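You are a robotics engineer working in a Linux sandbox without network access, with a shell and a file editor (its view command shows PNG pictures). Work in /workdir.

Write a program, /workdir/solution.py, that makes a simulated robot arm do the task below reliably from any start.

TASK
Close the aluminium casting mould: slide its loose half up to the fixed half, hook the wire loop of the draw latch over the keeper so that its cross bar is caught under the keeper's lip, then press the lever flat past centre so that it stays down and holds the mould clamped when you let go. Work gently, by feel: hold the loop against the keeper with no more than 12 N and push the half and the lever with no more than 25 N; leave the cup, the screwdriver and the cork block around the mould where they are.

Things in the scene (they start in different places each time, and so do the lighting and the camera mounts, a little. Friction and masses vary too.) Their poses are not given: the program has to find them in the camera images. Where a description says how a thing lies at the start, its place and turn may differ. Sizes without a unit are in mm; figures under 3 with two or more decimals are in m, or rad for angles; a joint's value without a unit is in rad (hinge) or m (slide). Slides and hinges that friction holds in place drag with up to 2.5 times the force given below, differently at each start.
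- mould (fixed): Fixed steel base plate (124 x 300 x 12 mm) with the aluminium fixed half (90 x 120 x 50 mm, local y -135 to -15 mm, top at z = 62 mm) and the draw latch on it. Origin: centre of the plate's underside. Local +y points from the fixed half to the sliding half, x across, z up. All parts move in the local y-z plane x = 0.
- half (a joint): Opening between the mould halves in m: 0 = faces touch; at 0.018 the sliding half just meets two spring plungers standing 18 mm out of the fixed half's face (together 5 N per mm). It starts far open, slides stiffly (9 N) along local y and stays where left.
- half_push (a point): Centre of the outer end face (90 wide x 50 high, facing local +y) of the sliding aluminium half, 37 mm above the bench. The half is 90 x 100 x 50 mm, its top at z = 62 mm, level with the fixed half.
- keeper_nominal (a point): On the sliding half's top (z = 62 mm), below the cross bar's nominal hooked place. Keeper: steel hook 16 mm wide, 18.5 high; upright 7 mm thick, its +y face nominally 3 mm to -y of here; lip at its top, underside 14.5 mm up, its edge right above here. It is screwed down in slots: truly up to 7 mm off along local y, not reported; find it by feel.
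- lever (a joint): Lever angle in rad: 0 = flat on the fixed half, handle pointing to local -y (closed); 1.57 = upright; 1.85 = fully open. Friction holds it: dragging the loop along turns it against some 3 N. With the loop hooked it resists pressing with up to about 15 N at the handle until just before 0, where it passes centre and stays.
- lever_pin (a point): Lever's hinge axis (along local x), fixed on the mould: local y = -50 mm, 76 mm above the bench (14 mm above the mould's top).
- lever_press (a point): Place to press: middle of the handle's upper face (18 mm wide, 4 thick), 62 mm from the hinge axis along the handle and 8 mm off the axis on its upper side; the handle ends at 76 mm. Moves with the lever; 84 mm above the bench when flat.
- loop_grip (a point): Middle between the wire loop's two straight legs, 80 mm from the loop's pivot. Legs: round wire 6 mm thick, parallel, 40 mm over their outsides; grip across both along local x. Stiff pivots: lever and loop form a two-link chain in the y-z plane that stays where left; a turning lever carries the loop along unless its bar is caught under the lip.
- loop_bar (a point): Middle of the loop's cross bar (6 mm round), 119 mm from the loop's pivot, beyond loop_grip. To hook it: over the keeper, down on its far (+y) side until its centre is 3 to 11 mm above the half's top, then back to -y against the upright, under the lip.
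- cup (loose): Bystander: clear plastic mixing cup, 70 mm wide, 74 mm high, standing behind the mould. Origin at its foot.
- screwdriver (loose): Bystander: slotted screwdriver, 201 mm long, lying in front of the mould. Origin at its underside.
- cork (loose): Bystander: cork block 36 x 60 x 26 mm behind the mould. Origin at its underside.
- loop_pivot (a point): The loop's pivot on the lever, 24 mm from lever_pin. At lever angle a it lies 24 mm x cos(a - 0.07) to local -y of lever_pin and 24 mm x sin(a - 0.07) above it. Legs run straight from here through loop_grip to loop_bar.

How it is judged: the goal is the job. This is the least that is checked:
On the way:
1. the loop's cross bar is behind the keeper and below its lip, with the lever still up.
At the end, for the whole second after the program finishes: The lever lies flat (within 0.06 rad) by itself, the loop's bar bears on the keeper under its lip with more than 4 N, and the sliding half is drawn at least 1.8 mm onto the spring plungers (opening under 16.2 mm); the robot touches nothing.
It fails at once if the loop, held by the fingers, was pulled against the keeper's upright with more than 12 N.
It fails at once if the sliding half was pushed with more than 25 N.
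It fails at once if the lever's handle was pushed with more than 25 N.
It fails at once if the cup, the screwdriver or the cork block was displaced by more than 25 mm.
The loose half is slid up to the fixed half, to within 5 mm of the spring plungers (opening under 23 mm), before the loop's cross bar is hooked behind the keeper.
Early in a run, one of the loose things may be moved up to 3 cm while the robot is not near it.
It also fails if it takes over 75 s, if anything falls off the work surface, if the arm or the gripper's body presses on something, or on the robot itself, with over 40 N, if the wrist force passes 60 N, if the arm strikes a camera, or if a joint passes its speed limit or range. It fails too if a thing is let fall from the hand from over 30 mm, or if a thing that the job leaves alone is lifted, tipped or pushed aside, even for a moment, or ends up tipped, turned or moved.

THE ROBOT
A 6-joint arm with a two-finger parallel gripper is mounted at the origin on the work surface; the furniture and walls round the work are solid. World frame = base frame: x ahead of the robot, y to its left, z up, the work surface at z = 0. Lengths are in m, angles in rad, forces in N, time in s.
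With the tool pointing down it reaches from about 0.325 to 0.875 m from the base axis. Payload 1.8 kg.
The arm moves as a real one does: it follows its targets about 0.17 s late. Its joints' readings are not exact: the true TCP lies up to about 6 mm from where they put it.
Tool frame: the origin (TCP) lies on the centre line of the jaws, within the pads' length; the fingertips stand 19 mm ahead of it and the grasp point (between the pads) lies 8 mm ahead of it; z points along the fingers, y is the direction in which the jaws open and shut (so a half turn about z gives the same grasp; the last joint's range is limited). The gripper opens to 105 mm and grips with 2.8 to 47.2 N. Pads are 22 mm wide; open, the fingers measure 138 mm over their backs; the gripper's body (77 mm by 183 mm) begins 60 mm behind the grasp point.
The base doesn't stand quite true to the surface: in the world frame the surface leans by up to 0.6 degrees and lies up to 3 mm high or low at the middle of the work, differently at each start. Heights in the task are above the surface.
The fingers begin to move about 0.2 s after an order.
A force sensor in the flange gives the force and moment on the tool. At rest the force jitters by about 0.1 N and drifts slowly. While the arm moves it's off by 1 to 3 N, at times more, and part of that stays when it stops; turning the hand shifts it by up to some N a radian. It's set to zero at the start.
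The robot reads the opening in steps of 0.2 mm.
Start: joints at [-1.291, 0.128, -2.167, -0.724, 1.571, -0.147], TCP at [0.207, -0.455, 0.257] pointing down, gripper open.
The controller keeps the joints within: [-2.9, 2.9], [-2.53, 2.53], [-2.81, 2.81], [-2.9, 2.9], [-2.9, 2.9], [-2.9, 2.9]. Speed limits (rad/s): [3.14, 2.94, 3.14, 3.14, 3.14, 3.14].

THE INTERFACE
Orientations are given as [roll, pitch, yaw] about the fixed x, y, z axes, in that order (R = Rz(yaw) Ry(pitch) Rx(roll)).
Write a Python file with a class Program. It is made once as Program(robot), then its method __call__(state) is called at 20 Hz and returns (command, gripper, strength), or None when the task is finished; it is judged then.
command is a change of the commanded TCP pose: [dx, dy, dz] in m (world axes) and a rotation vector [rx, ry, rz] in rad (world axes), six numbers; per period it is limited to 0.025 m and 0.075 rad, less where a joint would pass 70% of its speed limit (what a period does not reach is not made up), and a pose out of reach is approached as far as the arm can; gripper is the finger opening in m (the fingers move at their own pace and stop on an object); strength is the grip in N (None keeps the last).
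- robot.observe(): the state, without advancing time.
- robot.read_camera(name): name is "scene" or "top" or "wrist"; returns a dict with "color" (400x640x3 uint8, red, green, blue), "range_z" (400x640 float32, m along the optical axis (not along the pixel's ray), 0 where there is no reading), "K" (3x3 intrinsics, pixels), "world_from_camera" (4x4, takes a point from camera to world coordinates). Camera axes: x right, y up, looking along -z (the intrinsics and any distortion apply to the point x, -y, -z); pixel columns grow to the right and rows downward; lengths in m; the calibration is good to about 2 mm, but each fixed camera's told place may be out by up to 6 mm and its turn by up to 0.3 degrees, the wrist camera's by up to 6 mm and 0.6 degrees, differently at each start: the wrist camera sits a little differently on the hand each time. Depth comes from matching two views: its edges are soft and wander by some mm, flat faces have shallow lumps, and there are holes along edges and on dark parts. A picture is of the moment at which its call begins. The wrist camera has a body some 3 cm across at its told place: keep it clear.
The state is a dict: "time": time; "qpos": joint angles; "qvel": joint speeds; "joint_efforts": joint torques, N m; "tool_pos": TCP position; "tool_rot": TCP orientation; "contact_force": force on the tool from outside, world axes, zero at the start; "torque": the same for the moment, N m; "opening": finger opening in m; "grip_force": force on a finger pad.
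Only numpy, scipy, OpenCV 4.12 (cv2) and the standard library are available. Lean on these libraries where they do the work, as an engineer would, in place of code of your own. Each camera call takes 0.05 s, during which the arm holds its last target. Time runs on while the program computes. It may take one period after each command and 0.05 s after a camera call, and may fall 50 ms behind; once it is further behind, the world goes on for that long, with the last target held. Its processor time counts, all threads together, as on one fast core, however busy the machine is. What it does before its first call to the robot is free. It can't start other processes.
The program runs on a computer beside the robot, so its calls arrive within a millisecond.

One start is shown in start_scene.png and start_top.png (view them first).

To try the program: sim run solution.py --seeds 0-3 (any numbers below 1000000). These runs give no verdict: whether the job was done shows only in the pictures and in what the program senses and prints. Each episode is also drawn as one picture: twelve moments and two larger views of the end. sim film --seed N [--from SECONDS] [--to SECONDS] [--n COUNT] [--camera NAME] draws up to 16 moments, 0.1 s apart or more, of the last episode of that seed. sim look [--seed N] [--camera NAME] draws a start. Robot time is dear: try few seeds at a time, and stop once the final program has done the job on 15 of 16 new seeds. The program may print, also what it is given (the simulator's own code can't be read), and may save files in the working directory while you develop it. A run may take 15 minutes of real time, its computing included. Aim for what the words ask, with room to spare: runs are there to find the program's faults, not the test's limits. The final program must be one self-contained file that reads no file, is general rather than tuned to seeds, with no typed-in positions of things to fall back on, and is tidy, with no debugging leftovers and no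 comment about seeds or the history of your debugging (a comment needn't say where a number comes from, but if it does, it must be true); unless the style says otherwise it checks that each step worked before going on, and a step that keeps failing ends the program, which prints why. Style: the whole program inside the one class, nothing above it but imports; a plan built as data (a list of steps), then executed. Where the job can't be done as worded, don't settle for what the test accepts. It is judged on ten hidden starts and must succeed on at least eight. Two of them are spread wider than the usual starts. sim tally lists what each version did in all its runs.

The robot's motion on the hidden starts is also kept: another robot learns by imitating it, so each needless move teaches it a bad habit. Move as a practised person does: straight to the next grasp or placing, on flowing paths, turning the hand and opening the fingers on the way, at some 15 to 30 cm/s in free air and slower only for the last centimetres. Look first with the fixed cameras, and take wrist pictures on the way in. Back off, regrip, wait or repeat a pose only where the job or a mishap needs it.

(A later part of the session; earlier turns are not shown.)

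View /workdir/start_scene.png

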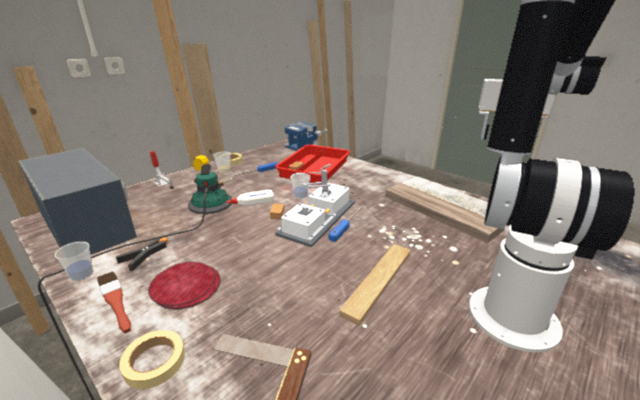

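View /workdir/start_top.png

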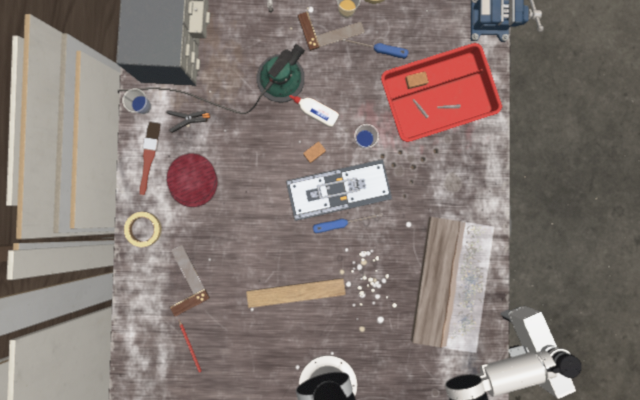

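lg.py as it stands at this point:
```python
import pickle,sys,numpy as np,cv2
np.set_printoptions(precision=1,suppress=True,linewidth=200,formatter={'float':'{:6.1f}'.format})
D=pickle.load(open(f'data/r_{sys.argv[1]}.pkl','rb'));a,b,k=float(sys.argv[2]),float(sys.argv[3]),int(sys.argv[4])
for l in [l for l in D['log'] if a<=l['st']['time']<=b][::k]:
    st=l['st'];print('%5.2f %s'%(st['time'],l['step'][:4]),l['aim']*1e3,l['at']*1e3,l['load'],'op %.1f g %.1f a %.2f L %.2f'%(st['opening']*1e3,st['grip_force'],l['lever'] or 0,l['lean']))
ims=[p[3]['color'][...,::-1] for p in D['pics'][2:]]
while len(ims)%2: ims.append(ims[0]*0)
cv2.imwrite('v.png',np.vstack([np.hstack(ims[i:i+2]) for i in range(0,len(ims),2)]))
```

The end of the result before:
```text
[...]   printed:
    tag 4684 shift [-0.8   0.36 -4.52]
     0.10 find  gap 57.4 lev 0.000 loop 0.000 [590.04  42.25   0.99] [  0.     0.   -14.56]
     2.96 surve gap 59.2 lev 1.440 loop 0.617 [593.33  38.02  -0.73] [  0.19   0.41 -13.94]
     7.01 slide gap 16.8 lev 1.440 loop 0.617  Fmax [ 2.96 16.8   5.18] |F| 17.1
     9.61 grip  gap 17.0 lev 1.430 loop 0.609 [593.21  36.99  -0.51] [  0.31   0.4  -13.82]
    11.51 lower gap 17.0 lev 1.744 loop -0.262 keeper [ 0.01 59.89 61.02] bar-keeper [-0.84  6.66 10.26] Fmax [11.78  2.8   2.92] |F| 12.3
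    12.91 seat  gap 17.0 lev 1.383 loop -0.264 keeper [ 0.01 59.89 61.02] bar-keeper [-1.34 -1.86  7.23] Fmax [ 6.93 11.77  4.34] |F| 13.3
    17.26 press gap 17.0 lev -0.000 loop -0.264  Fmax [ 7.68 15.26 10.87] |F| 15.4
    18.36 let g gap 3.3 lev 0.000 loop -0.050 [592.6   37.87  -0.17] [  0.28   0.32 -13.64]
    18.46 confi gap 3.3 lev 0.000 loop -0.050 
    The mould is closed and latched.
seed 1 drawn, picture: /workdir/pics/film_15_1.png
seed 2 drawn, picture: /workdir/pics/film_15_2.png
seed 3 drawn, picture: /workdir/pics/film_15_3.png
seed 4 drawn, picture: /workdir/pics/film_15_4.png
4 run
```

```bash
cd /workdir; python3 lg.py 20455 10.6 12.6 1; echo; python3 lg.py 72600 10.4 12.5 1; echo; python3 lg.py 38825 11.2 13 1; echo; python3 lg.py 4684 11.2 16 1
```

```text
10.63 lowe [  -0.3   61.7   74.4] [  -0.3   63.2   85.8] [  -0.3    1.0    4.0] op 39.4 g 15.0 a 1.45 L 0.31
10.68 lowe [  -0.3   61.3   72.8] [  -0.3   62.9   82.9] [  -0.8    0.8    4.9] op 39.4 g 15.0 a 1.45 L 0.33
10.73 lowe [  -0.3   61.0   71.4] [  -0.4   62.6   80.3] [   0.2    1.2    4.8] op 39.4 g 15.0 a 1.45 L 0.34
10.78 lowe [  -0.2   60.8   70.5] [  -0.5   62.2   78.0] [   1.8    2.3    4.8] op 39.4 g 15.0 a 1.45 L 0.35
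10.83 lowe [  -0.1   60.6   69.8] [  -0.6   61.9   76.0] [   2.4    2.0    5.1] op 39.4 g 15.0 a 1.45 L 0.35
10.88 lowe [   0.0   60.6   69.6] [  -0.7   61.7   74.3] [   4.2    1.3    5.4] op 39.4 g 15.0 a 1.45 L 0.35
10.93 seat [   0.2   60.0   69.6] [  -0.8   61.4   72.8] [   5.5    1.6    5.5] op 39.4 g 15.0 a 1.42 L 0.35
10.98 seat [   0.5   59.4   69.6] [  -0.9   61.2   71.7] [   6.5    1.9    5.6] op 39.4 g 15.0 a 1.39 L 0.35
11.03 seat [   0.8   58.8   69.6] [  -1.0   61.0   71.0] [   7.3    2.2    5.7] op 39.4 g 15.0 a 1.36 L 0.35
11.08 seat [   1.1   58.2   69.6] [  -1.0   60.9   70.6] [   7.2    3.5    5.9] op 39.4 g 15.0 a 1.34 L 0.35
11.13 seat [   1.4   57.6   69.6] [  -1.0   60.8   70.4] [   7.6    4.3    5.5] op 39.4 g 15.0 a 1.31 L 0.35
11.18 seat [   1.7   57.0   69.6] [  -1.0   60.8   70.2] [   7.5    3.9    5.3] op 39.4 g 15.0 a 1.28 L 0.34
11.23 seat [   2.0   56.4   69.6] [  -1.0   60.8   70.1] [   7.1    3.4    5.6] op 39.4 g 15.0 a 1.25 L 0.34
11.28 seat [   2.3   55.8   69.6] [  -1.0   60.7   70.0] [   7.3    3.0    5.7] op 39.4 g 15.0 a 1.22 L 0.34
11.33 seat [   2.5   55.2   69.6] [  -1.1   60.7   69.9] [   6.6    2.9    6.0] op 39.4 g 15.0 a 1.19 L 0.34
11.38 seat [   2.8   54.6   69.6] [  -1.2   60.7   69.8] [   6.6    2.1    6.3] op 39.4 g 15.0 a 1.16 L 0.33
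11.43 seat [   3.0   54.0   69.6] [  -1.3   60.7   69.7] [   5.6    1.4    6.3] op 39.4 g 15.0 a 1.12 L 0.33
11.48 seat [   3.2   53.4   69.6] [  -1.1   60.7   69.6] [   3.7    3.0    6.4] op 39.4 g 15.0 a 1.09 L 0.33
11.53 seat [   3.2   52.8   69.6] [  -0.9   60.6   69.4] [   1.3    5.3    5.4] op 39.4 g 15.0 a 1.05 L 0.32
11.58 seat [   3.2   52.2   69.6] [  -0.7   59.9   69.2] [  -1.7    6.6    5.2] op 39.4 g 15.0 a 1.02 L 0.32
11.63 seat [   3.0   51.6   69.6] [  -0.5   58.5   69.0] [  -4.5    6.8    5.0] op 39.4 g 15.0 a 0.98 L 0.31
11.68 seat [   2.7   51.1   69.6] [  -0.3   57.1   68.9] [  -6.4    5.9    4.6] op 39.4 g 15.0 a 0.95 L 0.31
11.73 seat [   2.5   50.7   69.6] [  -0.3   55.8   68.7] [  -4.9    5.9    4.5] op 39.4 g 15.0 a 0.92 L 0.31
11.78 seat [   2.3   50.4   69.6] [  -0.3   54.9   68.6] [  -4.5    5.9    4.6] op 39.4 g 15.0 a 0.90 L 0.30
11.83 seat [   2.2   50.2   69.6] [  -0.3   54.1   68.5] [  -4.6    5.7    5.4] op 39.4 g 15.0 a 0.89 L 0.30
11.88 seat [   2.0   50.0   69.6] [  -0.3   53.5   68.5] [  -4.3    5.9    5.1] op 39.4 g 15.0 a 0.88 L 0.30
11.93 seat [   1.8   49.8   69.6] [  -0.4   53.0   68.4] [  -4.1    5.3    5.4] op 39.4 g 15.0 a 0.86 L 0.30
11.98 seat [   1.7   49.6   69.6] [  -0.4   52.6   68.3] [  -3.9    4.9    5.1] op 39.4 g 15.0 a 0.85 L 0.30
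12.03 seat [   1.5   49.4   69.6] [  -0.4   52.4   68.3] [  -3.7    5.0    5.4] op 39.4 g 15.0 a 0.83 L 0.29
12.08 seat [   1.3   49.2   69.6] [  -0.3   52.1   68.3] [  -5.0    5.1    4.8] op 39.4 g 15.0 a 0.82 L 0.29
12.13 seat [   1.0   49.0   69.6] [  -0.2   51.8   68.4] [  -7.2    6.1    5.6] op 39.4 g 15.0 a 0.80 L 0.29
12.18 seat [   1.0   49.6   69.6] [  -0.2   51.7   68.4] [  -9.9    8.2    8.4] op 39.4 g 15.0 a 1.01 L 0.29
12.23 seat [   1.0   49.6   69.6] [  -0.1   51.7   68.4] [ -12.9   10.0   10.8] op 39.4 g 15.0 a 1.01 L 0.29
12.28 seat [   1.0   49.6   69.6] [  -0.1   51.6   68.4] [ -10.3    8.1    7.2] op 39.4 g 15.0 a 1.01 L 0.29
12.33 seat [   1.0   49.6   69.6] [  -0.1   51.5   68.4] [ -11.0    8.0    8.3] op 39.4 g 15.0 a 1.01 L 0.29
12.38 seat [   1.0   49.6   69.6] [  -0.1   51.6   68.4] [ -11.5    8.1    8.8] op 39.4 g 15.0 a 1.01 L 0.29
12.43 pres [   1.1   -3.1   75.3] [   0.8   -1.6   73.5] [  -0.5    1.9    5.1] op 43.6 g 0.0 a 1.01 L 0.29
12.48 pres [   1.1   -2.8   77.8] [   1.2   -2.0   73.9] [  -0.3    2.5    4.8] op 51.3 g 0.0 a 1.01 L 0.29
12.53 pres [   1.0   -2.6   81.5] [   1.1   -2.3   73.9] [  -0.3    2.4    4.3] op 56.9 g 0.0 a 1.01 L 0.29
12.58 pres [   0.9   -2.6   86.5] [   1.1   -2.6   73.9] [   0.0    2.7    3.9] op 58.9 g 0.0 a 1.01 L 0.29

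10.41 lowe [   0.5   65.4   76.7] [  -1.3   66.9   89.1] [  11.0   -0.5   -0.3] op 39.4 g 15.0 a 1.59 L 0.30
10.46 lowe [   1.0   65.0   74.7] [  -1.6   66.6   86.0] [  11.8   -0.6    0.3] op 39.4 g 15.0 a 1.59 L 0.31
10.51 lowe [   1.4   64.6   73.0] [  -1.6   66.3   83.1] [  11.6   -0.2    0.8] op 39.4 g 15.0 a 1.59 L 0.33
10.56 lowe [   1.9   64.3   71.6] [  -1.5   65.9   80.3] [  10.8    0.2    0.5] op 39.4 g 15.0 a 1.59 L 0.34
10.61 lowe [   2.3   64.1   70.6] [  -1.4   65.5   77.8] [   9.6   -0.8    0.5] op 39.4 g 15.0 a 1.59 L 0.35
10.66 lowe [   2.6   63.9   69.9] [  -1.4   65.1   75.4] [   8.1   -0.6    0.8] op 39.4 g 15.0 a 1.59 L 0.36
10.71 lowe [   2.9   63.8   69.7] [  -1.3   64.8   73.3] [   7.2   -0.5    1.3] op 39.4 g 15.0 a 1.59 L 0.36
10.76 seat [   3.1   63.2   69.7] [  -1.3   64.5   71.6] [   5.8   -0.3    1.0] op 39.4 g 15.0 a 1.56 L 0.36
10.81 seat [   3.3   62.6   69.7] [  -1.2   64.3   70.2] [   4.4   -0.2    1.8] op 39.4 g 15.0 a 1.54 L 0.36
10.86 seat [   3.4   62.0   69.7] [  -1.1   64.1   69.3] [   3.7    0.0    1.6] op 39.4 g 15.0 a 1.51 L 0.36
10.91 seat [   3.4   61.4   69.7] [  -0.8   64.0   68.8] [  -0.1    1.2    1.7] op 39.4 g 15.0 a 1.49 L 0.35
10.96 seat [   3.3   60.8   69.7] [  -0.5   63.9   68.6] [  -3.7    3.2    1.0] op 39.4 g 15.0 a 1.46 L 0.35
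11.01 seat [   3.0   60.2   69.7] [  -0.3   63.8   68.4] [  -6.3    4.5    0.4] op 39.4 g 15.0 a 1.43 L 0.35
11.06 seat [   2.7   59.6   69.7] [  -0.3   63.8   68.3] [  -7.3    4.3    0.8] op 39.4 g 15.0 a 1.40 L 0.35
11.11 seat [   2.5   59.0   69.7] [  -0.3   63.8   68.2] [  -6.6    3.6    0.8] op 39.4 g 15.0 a 1.38 L 0.35
11.16 seat [   2.2   58.4   69.7] [  -0.3   63.8   68.1] [  -6.5    3.7    0.6] op 39.4 g 15.0 a 1.35 L 0.35
11.21 seat [   1.9   57.8   69.7] [  -0.4   63.8   68.2] [  -6.8    3.8    0.6] op 39.4 g 15.0 a 1.32 L 0.35
11.26 seat [   1.7   57.2   69.7] [  -0.4   63.8   68.2] [  -6.3    2.7    0.3] op 39.4 g 15.0 a 1.29 L 0.34
11.31 seat [   1.4   56.6   69.7] [  -0.5   63.8   68.1] [  -6.8    2.9    0.2] op 39.4 g 15.0 a 1.26 L 0.34
11.36 seat [   1.0   56.0   69.7] [  -0.4   63.8   68.3] [  -9.9    1.8    0.1] op 39.4 g 15.1 a 1.23 L 0.34
11.41 seat [   0.6   55.4   69.7] [  -0.3   63.8   68.4] [ -11.4    3.9    0.5] op 39.4 g 15.1 a 1.20 L 0.34
11.46 seat [   0.0   54.8   69.7] [  -0.1   63.7   68.4] [ -13.4    4.5    0.0] op 39.4 g 15.1 a 1.17 L 0.33
11.51 seat [  -0.5   54.2   69.7] [  -0.0   63.3   68.6] [ -13.6    4.9    0.0] op 39.4 g 15.0 a 1.14 L 0.33
11.56 seat [  -1.0   53.6   69.7] [  -0.2   62.8   68.6] [ -11.2    4.8   -0.2] op 39.4 g 15.0 a 1.10 L 0.33
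11.61 seat [  -1.3   53.0   69.7] [  -0.3   62.2   68.6] [  -9.4    4.9    0.1] op 39.4 g 15.0 a 1.07 L 0.32
11.66 seat [  -1.6   52.4   69.7] [  -0.5   61.6   68.7] [  -7.4    4.7    0.3] op 39.4 g 15.0 a 1.03 L 0.32
11.71 seat [  -1.9   51.9   69.7] [  -0.6   61.0   68.7] [  -6.1    5.2    0.4] op 39.4 g 15.0 a 1.00 L 0.32
11.76 seat [  -2.1   51.4   69.7] [  -0.7   60.4   68.7] [  -4.8    4.5   -0.1] op 39.4 g 15.0 a 0.97 L 0.31
11.81 seat [  -2.2   50.9   69.7] [  -0.8   59.8   68.8] [  -3.7    4.8   -0.4] op 39.4 g 15.0 a 0.94 L 0.31
11.86 seat [  -2.3   50.5   69.7] [  -0.9   59.2   68.8] [  -2.5    4.5   -0.2] op 39.4 g 15.0 a 0.91 L 0.30
11.91 seat [  -2.4   50.2   69.7] [  -1.0   58.5   68.8] [  -0.8    4.7   -0.0] op 39.4 g 15.0 a 0.89 L 0.30
11.96 seat [  -2.3   50.0   69.7] [  -1.1   57.4   68.8] [   1.4    5.5   -0.2] op 39.4 g 15.0 a 0.88 L 0.30
12.01 seat [  -2.2   49.8   69.7] [  -1.2   55.9   68.9] [   3.4    4.9   -0.2] op 39.4 g 15.0 a 0.86 L 0.30
12.06 seat [  -2.2   50.4   69.7] [  -1.1   54.7   68.9] [   2.6    8.7    2.4] op 39.4 g 15.0 a 1.18 L 0.30
12.11 seat [  -2.2   50.4   69.7] [  -1.1   54.3   68.9] [   1.7   11.7    4.0] op 39.4 g 15.0 a 1.18 L 0.30
12.16 seat [  -2.2   50.4   69.7] [  -1.0   54.1   68.9] [   1.9   10.6    3.2] op 39.4 g 15.0 a 1.18 L 0.30
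12.21 seat [  -2.2   50.4   69.7] [  -1.0   54.1   68.9] [   0.8   11.2    4.7] op 39.4 g 15.0 a 1.18 L 0.30
12.26 seat [  -2.2   50.4   69.7] [  -1.0   54.1   68.9] [   0.9   10.6    5.3] op 39.4 g 15.0 a 1.18 L 0.30
12.31 pres [  -1.9   -2.3   75.9] [  -0.9    0.3   73.7] [   0.1    1.4   -0.2] op 43.6 g 0.0 a 1.18 L 0.30
12.36 pres [  -1.8   -2.0   78.4] [  -1.4   -0.6   73.4] [   0.3    0.5   -0.4] op 51.3 g 0.0 a 1.18 L 0.30
12.41 pres [  -1.7   -1.6   82.1] [  -1.7   -1.3   73.4] [   0.1    0.1   -0.5] op 56.9 g 0.0 a 1.18 L 0.30
12.46 pres [  -1.6   -1.3   87.1] [  -1.6   -1.8   74.3] [  -0.2    0.2   -1.1] op 58.9 g 0.0 a 1.18 L 0.30

11.22 lowe [   2.9   65.4   71.0] [   0.5   64.9   79.1] [   0.3   -0.8    2.0] op 39.4 g 15.0 a 1.64 L 0.35
11.28 lowe [   2.9   65.2   70.0] [   0.5   64.5   76.7] [  -0.3    0.1    2.4] op 39.4 g 15.0 a 1.64 L 0.36
11.32 lowe [   2.9   65.0   69.3] [   0.5   64.2   74.7] [  -0.5   -1.1    1.7] op 39.4 g 15.0 a 1.64 L 0.36
11.38 lowe [   2.8   64.9   69.1] [   0.5   64.0   72.9] [  -1.3   -1.2    1.7] op 39.4 g 15.0 a 1.64 L 0.36
11.43 seat [   2.7   64.3   69.1] [   0.6   64.0   71.4] [  -3.1   -0.6    2.2] op 39.4 g 15.0 a 1.62 L 0.36
11.47 seat [   2.5   63.7   69.1] [   0.7   63.9   70.3] [  -4.6   -1.5    2.3] op 39.4 g 15.0 a 1.59 L 0.36
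11.53 seat [   2.3   63.1   69.1] [   0.7   63.9   69.5] [  -4.7   -0.5    1.7] op 39.4 g 15.0 a 1.57 L 0.36
11.57 seat [   2.1   62.5   69.1] [   0.8   63.9   69.1] [  -5.6   -0.0    1.8] op 39.4 g 15.0 a 1.54 L 0.36
11.62 seat [   1.9   61.9   69.1] [   0.8   63.8   69.0] [  -5.3    2.4    1.0] op 39.4 g 15.0 a 1.51 L 0.36
11.68 seat [   1.6   61.3   69.1] [   0.8   63.8   69.0] [  -6.3    2.7    1.0] op 39.4 g 15.0 a 1.49 L 0.36
11.72 seat [   1.4   60.7   69.1] [   0.8   63.8   69.0] [  -5.9    3.3    0.9] op 39.4 g 15.0 a 1.46 L 0.36
11.78 seat [   1.1   60.1   69.1] [   0.8   63.8   69.0] [  -6.3    3.7    0.7] op 39.4 g 15.0 a 1.43 L 0.36
11.82 seat [   0.9   59.5   69.1] [   0.8   63.8   69.0] [  -6.2    3.4    0.7] op 39.4 g 15.0 a 1.41 L 0.36
11.88 seat [   0.7   58.9   69.1] [   0.8   63.7   69.0] [  -5.9    3.6    0.8] op 39.4 g 15.0 a 1.38 L 0.36
11.93 seat [   0.4   58.3   69.1] [   0.8   63.7   69.0] [  -6.0    3.4    0.7] op 39.4 g 15.0 a 1.35 L 0.35
11.97 seat [   0.3   57.7   69.1] [   0.6   63.7   69.0] [  -4.2    4.5    0.9] op 39.4 g 15.0 a 1.32 L 0.35
12.03 seat [   0.1   57.1   69.1] [   0.5   63.6   69.0] [  -2.9    4.4    0.7] op 39.4 g 15.0 a 1.29 L 0.35
12.07 seat [   0.1   56.5   69.1] [   0.3   63.5   69.1] [  -1.4    4.3    0.6] op 39.4 g 15.0 a 1.26 L 0.35
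12.12 seat [   0.1   55.9   69.1] [   0.0   63.4   69.1] [   0.6    5.0    0.7] op 39.4 g 15.0 a 1.23 L 0.35
12.18 seat [   0.2   55.3   69.1] [  -0.1   62.6   69.0] [   2.2    5.5    0.9] op 39.4 g 15.0 a 1.20 L 0.34
12.22 seat [   0.3   54.9   69.1] [  -0.1   61.4   68.9] [   3.9    4.9    1.2] op 39.4 g 15.0 a 1.18 L 0.34
12.28 seat [   0.5   54.5   69.1] [   0.0   59.9   68.6] [   3.2    4.3    1.7] op 39.4 g 15.0 a 1.16 L 0.34
12.32 seat [   0.6   54.3   69.1] [   0.1   58.7   68.4] [   2.8    4.5    1.6] op 39.4 g 15.0 a 1.15 L 0.34
12.38 seat [   0.7   54.1   69.1] [   0.1   57.7   68.3] [   2.8    4.9    1.6] op 39.4 g 15.0 a 1.14 L 0.34
12.43 seat [   0.8   53.9   69.1] [   0.2   56.7   68.1] [   3.1    5.1    1.5] op 39.4 g 15.0 a 1.13 L 0.34
12.47 seat [   1.0   53.7   69.1] [   0.2   55.9   68.1] [   3.3    6.9    0.3] op 39.4 g 15.0 a 1.11 L 0.33
12.53 seat [   1.0   54.3   69.1] [   0.2   55.8   68.4] [   3.6    8.9   -1.8] op 39.4 g 15.0 a 1.24 L 0.33
12.57 seat [   1.0   54.3   69.1] [   0.2   55.7   68.6] [   3.0    9.7   -1.8] op 39.4 g 15.0 a 1.24 L 0.33
12.62 seat [   1.0   54.3   69.1] [   0.2   55.6   68.6] [   2.1    9.7   -1.1] op 39.4 g 15.0 a 1.24 L 0.33
12.68 seat [   1.0   54.3   69.1] [   0.2   55.7   68.6] [   1.8    9.2   -1.1] op 39.4 g 15.0 a 1.24 L 0.33
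12.72 seat [   1.0   54.3   69.1] [   0.2   55.7   68.6] [   2.0    8.6   -1.0] op 39.4 g 15.0 a 1.24 L 0.33
12.78 pres [   1.4    2.1   77.2] [   0.6    2.6   75.4] [  -0.2    1.2    0.6] op 43.6 g 0.0 a 1.24 L 0.33
12.82 pres [   1.3    2.3   79.7] [   0.5    2.1   75.2] [  -0.2    0.6    1.2] op 51.3 g 0.0 a 1.24 L 0.33
12.88 pres [   1.2    2.6   83.4] [   0.6    1.7   75.2] [  -0.3    0.6    0.6] op 56.9 g 0.0 a 1.24 L 0.33
12.93 pres [   1.1    2.8   88.4] [   1.0    1.7   76.1] [  -0.3    0.4    0.5] op 58.9 g 0.0 a 1.24 L 0.33
12.97 pres [   1.0    2.6   94.7] [   1.6    1.9   78.0] [  -0.0    0.5    0.6] op 59.7 g 0.0 a 1.24 L 0.33

11.21 lowe [   1.3   68.6   73.8] [  -0.8   68.2   84.2] [  -0.6    0.6    1.2] op 39.4 g 15.0 a 1.74 L 0.32
11.26 lowe [   1.3   68.2   72.1] [  -0.9   67.9   81.3] [  -0.5    1.1    1.5] op 39.4 g 15.0 a 1.74 L 0.34
11.31 lowe [   1.3   67.9   70.8] [  -0.9   67.6   78.8] [  -0.2    0.8    0.9] op 39.4 g 15.0 a 1.74 L 0.35
11.36 lowe [   1.3   67.6   69.8] [  -0.9   67.2   76.5] [  -0.6    0.8    1.1] op 39.4 g 15.0 a 1.74 L 0.36
11.41 lowe [   1.3   67.4   69.2] [  -0.9   66.9   74.4] [  -0.4    1.4    1.0] op 39.4 g 15.0 a 1.74 L 0.36
11.46 lowe [   1.3   67.4   69.0] [  -0.9   66.6   72.7] [  -0.5    1.1    1.4] op 39.4 g 15.0 a 1.74 L 0.36
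11.51 seat [   1.2   66.8   69.0] [  -0.8   66.6   71.3] [  -2.0    1.3    1.1] op 39.4 g 15.0 a 1.72 L 0.36
11.56 seat [   1.0   66.2   69.0] [  -0.8   66.5   70.1] [  -4.1    0.6    1.4] op 39.4 g 15.0 a 1.69 L 0.36
11.61 seat [   0.8   65.6   69.0] [  -0.7   66.5   69.4] [  -5.1    0.9    1.5] op 39.4 g 15.0 a 1.67 L 0.36
11.66 seat [   0.6   65.0   69.0] [  -0.7   66.4   68.9] [  -5.8    2.3    1.3] op 39.4 g 15.0 a 1.64 L 0.36
11.71 seat [   0.4   64.4   69.0] [  -0.7   66.3   68.8] [  -5.3    3.8    0.7] op 39.4 g 15.0 a 1.62 L 0.36
11.76 seat [   0.1   63.8   69.0] [  -0.7   66.3   68.8] [  -6.2    5.0    0.4] op 39.4 g 15.0 a 1.59 L 0.36
11.81 seat [  -0.1   63.2   69.0] [  -0.6   66.2   68.8] [  -6.0    6.0    0.7] op 39.4 g 15.1 a 1.57 L 0.36
11.86 seat [  -0.4   62.6   69.0] [  -0.6   66.2   68.8] [  -6.5    5.9    0.5] op 39.4 g 15.1 a 1.54 L 0.36
11.91 seat [  -0.7   62.0   69.0] [  -0.6   66.1   68.8] [  -6.9    5.8    0.3] op 39.4 g 15.1 a 1.52 L 0.36
11.96 seat [  -0.9   61.4   69.0] [  -0.6   66.1   68.8] [  -6.9    5.8    0.5] op 39.4 g 15.1 a 1.49 L 0.36
12.01 seat [  -1.2   60.8   69.0] [  -0.6   66.1   68.8] [  -6.6    5.8    0.3] op 39.4 g 15.1 a 1.46 L 0.36
12.06 seat [  -1.5   60.2   69.0] [  -0.6   66.1   68.8] [  -6.9    5.8    0.1] op 39.4 g 15.1 a 1.44 L 0.36
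12.11 seat [  -1.6   59.6   69.0] [  -0.9   66.0   68.6] [  -3.3    5.6    0.2] op 39.4 g 15.0 a 1.41 L 0.36
12.16 seat [  -1.7   59.0   69.0] [  -1.1   65.9   68.6] [  -2.3    6.0    0.7] op 39.4 g 15.0 a 1.38 L 0.36
12.21 seat [  -1.8   58.4   69.0] [  -1.3   65.9   68.6] [  -1.2    5.8    0.6] op 39.4 g 15.0 a 1.36 L 0.35
12.26 seat [  -1.7   57.8   69.0] [  -1.5   65.7   68.6] [   2.4    6.4    0.5] op 39.4 g 15.0 a 1.33 L 0.35
12.31 seat [  -1.5   57.2   69.0] [  -1.6   64.9   68.5] [   3.4    6.3    0.6] op 39.4 g 15.0 a 1.30 L 0.35
12.36 seat [  -1.4   56.7   69.0] [  -1.6   63.5   68.2] [   4.3    6.2    1.2] op 39.4 g 15.0 a 1.28 L 0.35
12.41 seat [  -1.2   56.4   69.0] [  -1.5   62.1   68.0] [   3.4    6.0    1.4] op 39.4 g 15.0 a 1.26 L 0.35
12.46 seat [  -1.1   56.2   69.0] [  -1.4   61.0   67.9] [   2.8    5.8    0.9] op 39.4 g 15.0 a 1.25 L 0.35
12.51 seat [  -1.0   56.0   69.0] [  -1.4   60.3   67.8] [   3.0    5.6    1.4] op 39.4 g 15.0 a 1.24 L 0.35
12.56 seat [  -0.9   55.8   69.0] [  -1.5   59.6   67.6] [   2.9    5.7    0.8] op 39.4 g 15.0 a 1.23 L 0.35
12.61 seat [  -0.7   55.6   69.0] [  -1.4   58.9   67.8] [   3.6    8.2   -0.5] op 39.4 g 15.0 a 1.22 L 0.35
12.66 seat [  -0.7   56.2   69.0] [  -1.4   58.8   68.1] [   3.6   10.5   -2.5] op 39.4 g 15.0 a 1.38 L 0.35
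12.71 seat [  -0.7   56.2   69.0] [  -1.4   58.7   68.3] [   4.3   11.8   -4.3] op 39.4 g 15.0 a 1.38 L 0.35
12.76 seat [  -0.7   56.2   69.0] [  -1.4   58.6   68.3] [   2.5   11.3   -2.1] op 39.4 g 15.0 a 1.38 L 0.35
12.81 seat [  -0.7   56.2   69.0] [  -1.4   58.6   68.3] [   2.3   11.1   -1.8] op 39.4 g 15.0 a 1.38 L 0.35
12.86 seat [  -0.7   56.2   69.0] [  -1.4   58.6   68.3] [   2.3   10.2   -1.8] op 39.4 g 15.0 a 1.38 L 0.35
12.91 pres [  -0.4    4.3   77.5] [  -0.8    6.0   75.7] [  -0.7    2.1    0.3] op 43.6 g 0.0 a 1.38 L 0.35
12.96 pres [  -0.4    4.7   80.0] [  -0.5    5.4   75.8] [  -0.2    1.9    0.5] op 51.3 g 0.0 a 1.38 L 0.35
13.01 pres [  -0.3    5.1   83.7] [  -0.8    4.7   75.6] [  -0.2    1.8    0.5] op 56.9 g 0.0 a 1.38 L 0.35
13.06 pres [  -0.3    5.4   88.7] [  -0.6    4.3   76.4] [  -0.8    1.5   -0.3] op 58.9 g 0.0 a 1.38 L 0.35
13.11 pres [  -0.3    5.6   95.0] [   0.1    4.4   78.4] [  -0.2    1.9   -0.6] op 59.7 g 0.0 a 1.38 L 0.35
13.16 pres [  -0.2    5.2  102.5] [   0.1    4.4   81.0] [   0.4    1.9   -0.4] op 59.9 g 0.0 a 1.38 L 0.35
13.21 pres [  -0.2    3.9  111.0] [  -0.9    4.1   84.0] [   0.3    2.5   -0.4] op 59.9 g 0.0 a 1.38 L 0.35
13.26 pres [  -0.1    1.7  118.7] [  -1.9    3.8   88.1] [  -0.1    2.5   -0.4] op 59.9 g 0.0 a 1.38 L 0.35
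13.31 pres [  -0.1   -1.7  125.5] [  -3.0    3.5   93.5] [  -0.7    2.3    0.3] op 59.9 g 0.0 a 1.38 L 0.35
13.36 pres [  -0.1   -6.2  131.0] [  -3.7    2.9  100.1] [  -1.4    2.0   -0.4] op 59.9 g 0.0 a 1.38 L 0.35
13.41 pres [  -0.0  -11.3  135.0] [  -3.6    1.7  107.8] [  -0.5    2.7   -0.0] op 60.1 g 0.0 a 1.38 L 0.35
13.46 pres [  -0.0  -16.7  137.6] [  -3.0   -0.2  115.7] [   0.1    2.3    0.6] op 60.1 g 0.0 a 1.38 L 0.35
13.51 pres [  -0.0  -22.0  139.1] [  -2.3   -3.0  123.1] [  -0.5    2.0    0.5] op 60.1 g 0.0 a 1.38 L 0.35
13.56 pres [  -0.0  -26.9  139.9] [  -0.9   -6.5  129.9] [  -0.3    2.2    0.2] op 55.9 g 0.0 a 1.38 L 0.35
13.61 pres [  -0.0  -31.4  140.3] [   1.1  -10.6  135.8] [  -0.5    2.6   -0.2] op 48.2 g 0.0 a 1.38 L 0.35
13.66 pres [  -0.0  -35.3  140.4] [   3.2  -15.3  140.6] [  -0.3    2.0    1.9] op 39.4 g 0.0 a 1.38 L 0.35
13.71 pres [  -0.0  -38.6  140.4] [   3.3  -20.5  142.4] [  -0.2    2.2    1.1] op 29.9 g 0.0 a 1.38 L 0.35
13.76 pres [  -0.0  -41.5  140.4] [   2.1  -25.8  142.1] [  -0.6    1.0    0.5] op 20.5 g 0.0 a 1.38 L 0.35
13.81 pres [  -0.0  -43.8  140.3] [   0.4  -30.8  140.9] [   0.0    1.2   -0.1] op 11.1 g 0.0 a 1.38 L 0.35
13.86 pres [   0.0  -46.7  140.4] [  -0.4  -35.0  140.1] [   0.0    0.0    0.0] op 3.8 g 0.0 a 1.68 L 0.34
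13.91 pres [  -0.0  -48.9  140.5] [  -0.4  -38.5  139.9] [  -0.1    0.3    0.1] op 1.4 g 0.0 a 1.63 L 0.33
13.96 pres [  -0.0  -51.2  140.5] [  -0.3  -41.5  139.9] [  -0.4    0.3    0.4] op 0.4 g 0.0 a 1.58 L 0.32
14.01 pres [  -0.0  -53.5  140.5] [  -0.1  -44.7  140.2] [  -0.2    0.4    1.1] op 0.4 g 0.0 a 1.53 L 0.31
14.06 pres [  -0.0  -55.8  140.3] [  -0.1  -47.0  140.3] [  -0.4    0.5    0.0] op 0.4 g 0.0 a 1.49 L 0.30
14.11 pres [  -0.0  -58.0  140.0] [  -0.1  -49.3  140.5] [   0.4    0.8   -0.3] op 0.4 g 0.0 a 1.46 L 0.29
14.16 pres [  -0.0  -60.2  139.7] [  -0.1  -51.2  140.7] [   0.7    4.9   -0.9] op 0.4 g 2.1 a 1.43 L 0.28
14.21 pres [   0.0  -62.4  139.1] [  -0.1  -52.5  140.7] [   1.0    7.7   -2.2] op 0.4 g 3.5 a 1.41 L 0.27
14.26 pres [   0.1  -64.6  138.5] [  -0.2  -54.4  140.7] [   1.5    8.6   -2.7] op 0.4 g 3.9 a 1.38 L 0.26
14.31 pres [   0.1  -66.7  137.8] [  -0.2  -56.3  140.5] [   0.5    9.6   -2.2] op 0.4 g 4.2 a 1.35 L 0.25
14.36 pres [   0.1  -68.8  137.1] [  -0.1  -58.2  140.2] [  -0.4    9.5   -0.3] op 0.4 g 4.7 a 1.32 L 0.24
14.41 pres [   0.1  -71.0  136.3] [  -0.0  -60.2  139.9] [  -0.9   10.3    1.3] op 0.4 g 5.0 a 1.29 L 0.23
14.46 pres [  -0.0  -73.1  135.5] [   0.1  -62.2  139.5] [  -2.7   10.0    3.6] op 0.4 g 5.4 a 1.26 L 0.22
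14.51 pres [  -0.2  -75.2  134.7] [   0.1  -64.2  139.0] [  -3.6   10.3    5.2] op 0.4 g 5.8 a 1.23 L 0.21
14.56 pres [  -0.4  -77.3  133.8] [   0.1  -66.2  138.5] [  -4.4   10.8    6.1] op 0.4 g 6.1 a 1.19 L 0.20
14.61 pres [  -0.6  -79.4  132.9] [   0.2  -68.2  137.9] [  -4.9   11.1    6.8] op 0.4 g 6.3 a 1.16 L 0.19
14.66 pres [  -0.7  -81.3  131.9] [   0.2  -70.3  137.3] [  -4.9   11.5    7.1] op 0.4 g 6.5 a 1.13 L 0.18
14.71 pres [  -1.0  -83.2  130.9] [   0.1  -72.3  136.6] [  -5.3   11.9    6.5] op 0.4 g 6.7 a 1.09 L 0.17
14.76 pres [  -1.1  -85.1  129.7] [   0.1  -74.3  135.9] [  -3.9   11.5    6.6] op 0.4 g 6.7 a 1.06 L 0.16
14.81 pres [  -1.2  -86.9  128.3] [  -0.0  -76.2  135.1] [  -3.1   12.0    5.5] op 0.4 g 6.7 a 1.03 L 0.16
14.86 pres [  -1.3  -88.6  126.9] [  -0.1  -78.0  134.4] [  -1.7   13.4    3.4] op 0.4 g 6.7 a 1.00 L 0.15
14.91 pres [  -1.3  -90.1  125.3] [  -0.2  -79.6  133.8] [  -0.1   14.3    0.9] op 0.4 g 6.6 a 0.97 L 0.14
14.96 pres [  -1.3  -91.3  123.9] [  -0.3  -81.1  133.1] [   0.6   15.5   -0.2] op 0.4 g 6.4 a 0.95 L 0.13
15.01 pres [  -1.3  -92.4  122.4] [  -0.3  -82.7  132.6] [   0.4   15.6   -0.2] op 0.4 g 6.4 a 0.92 L 0.12
15.06 pres [  -1.3  -93.5  120.9] [  -0.2  -84.3  132.2] [  -0.9   15.3    0.2] op 0.4 g 6.3 a 0.90 L 0.11
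15.11 pres [  -1.4  -94.5  119.3] [  -0.1  -85.8  131.9] [  -2.0   15.2    0.8] op 0.4 g 6.3 a 0.88 L 0.10
15.16 pres [  -1.5  -95.7  117.7] [  -0.0  -87.2  131.0] [  -3.0   14.3    1.7] op 0.4 g 6.3 a 0.86 L 0.10
15.21 pres [  -1.7  -96.9  115.9] [   0.1  -88.7  129.9] [  -4.2   12.9    4.8] op 0.4 g 6.3 a 0.83 L 0.09
15.26 pres [  -1.9  -98.3  114.2] [   0.2  -90.3  128.5] [  -5.7   10.6    7.4] op 0.4 g 6.4 a 0.80 L 0.08
15.31 pres [  -2.2  -99.5  112.4] [   0.2  -91.9  127.1] [  -6.8    9.2    8.7] op 0.4 g 6.4 a 0.76 L 0.07
15.36 pres [  -2.5 -100.8  110.7] [   0.3  -93.5  125.7] [  -7.5    7.3   10.1] op 0.4 g 6.3 a 0.73 L 0.06
15.41 pres [  -2.8 -102.0  109.0] [   0.3  -95.1  124.1] [  -7.7    6.4   10.9] op 0.4 g 6.2 a 0.70 L 0.05
15.46 pres [  -3.1 -103.2  107.3] [   0.2  -96.7  122.6] [  -7.7    5.9   10.8] op 0.4 g 6.0 a 0.66 L 0.04
15.51 pres [  -3.3 -104.4  105.3] [   0.2  -98.3  121.0] [  -6.2    5.1    9.9] op 0.4 g 5.7 a 0.63 L 0.03
15.56 pres [  -3.6 -105.5  103.3] [   0.1  -99.8  119.4] [  -5.2    4.4    9.7] op 0.4 g 5.4 a 0.60 L 0.02
15.61 pres [  -3.7 -106.5  101.3] [  -0.0 -101.1  117.8] [  -4.4    4.6    9.5] op 0.4 g 5.1 a 0.56 L 0.01
15.66 pres [  -3.9 -107.4   99.2] [  -0.1 -102.5  116.1] [  -3.4    3.5    8.7] op 0.4 g 4.8 a 0.53 L -0.00
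15.71 pres [  -4.0 -108.3   97.1] [  -0.2 -103.8  114.3] [  -2.7    2.7    8.6] op 0.4 g 4.5 a 0.50 L -0.01
15.76 pres [  -4.0 -109.0   95.2] [  -0.2 -105.1  112.4] [  -1.6    2.9    8.1] op 0.4 g 4.2 a 0.46 L -0.02
15.81 pres [  -4.1 -109.6   93.6] [  -0.3 -106.3  110.4] [  -1.8    1.9    7.7] op 0.4 g 3.8 a 0.43 L -0.03
15.86 pres [  -4.1 -110.0   92.2] [  -0.4 -107.5  108.3] [  -0.4    0.8    7.2] op 0.4 g 3.4 a 0.39 L -0.03
15.91 pres [  -4.1 -110.4   90.9] [  -0.5 -108.6  106.3] [   0.2    0.8    5.8] op 0.4 g 3.0 a 0.36 L -0.04
15.96 pres [  -4.1 -110.7   89.9] [  -0.6 -109.6  104.3] [   1.0    0.5    4.9] op 0.4 g 2.6 a 0.32 L -0.04
```

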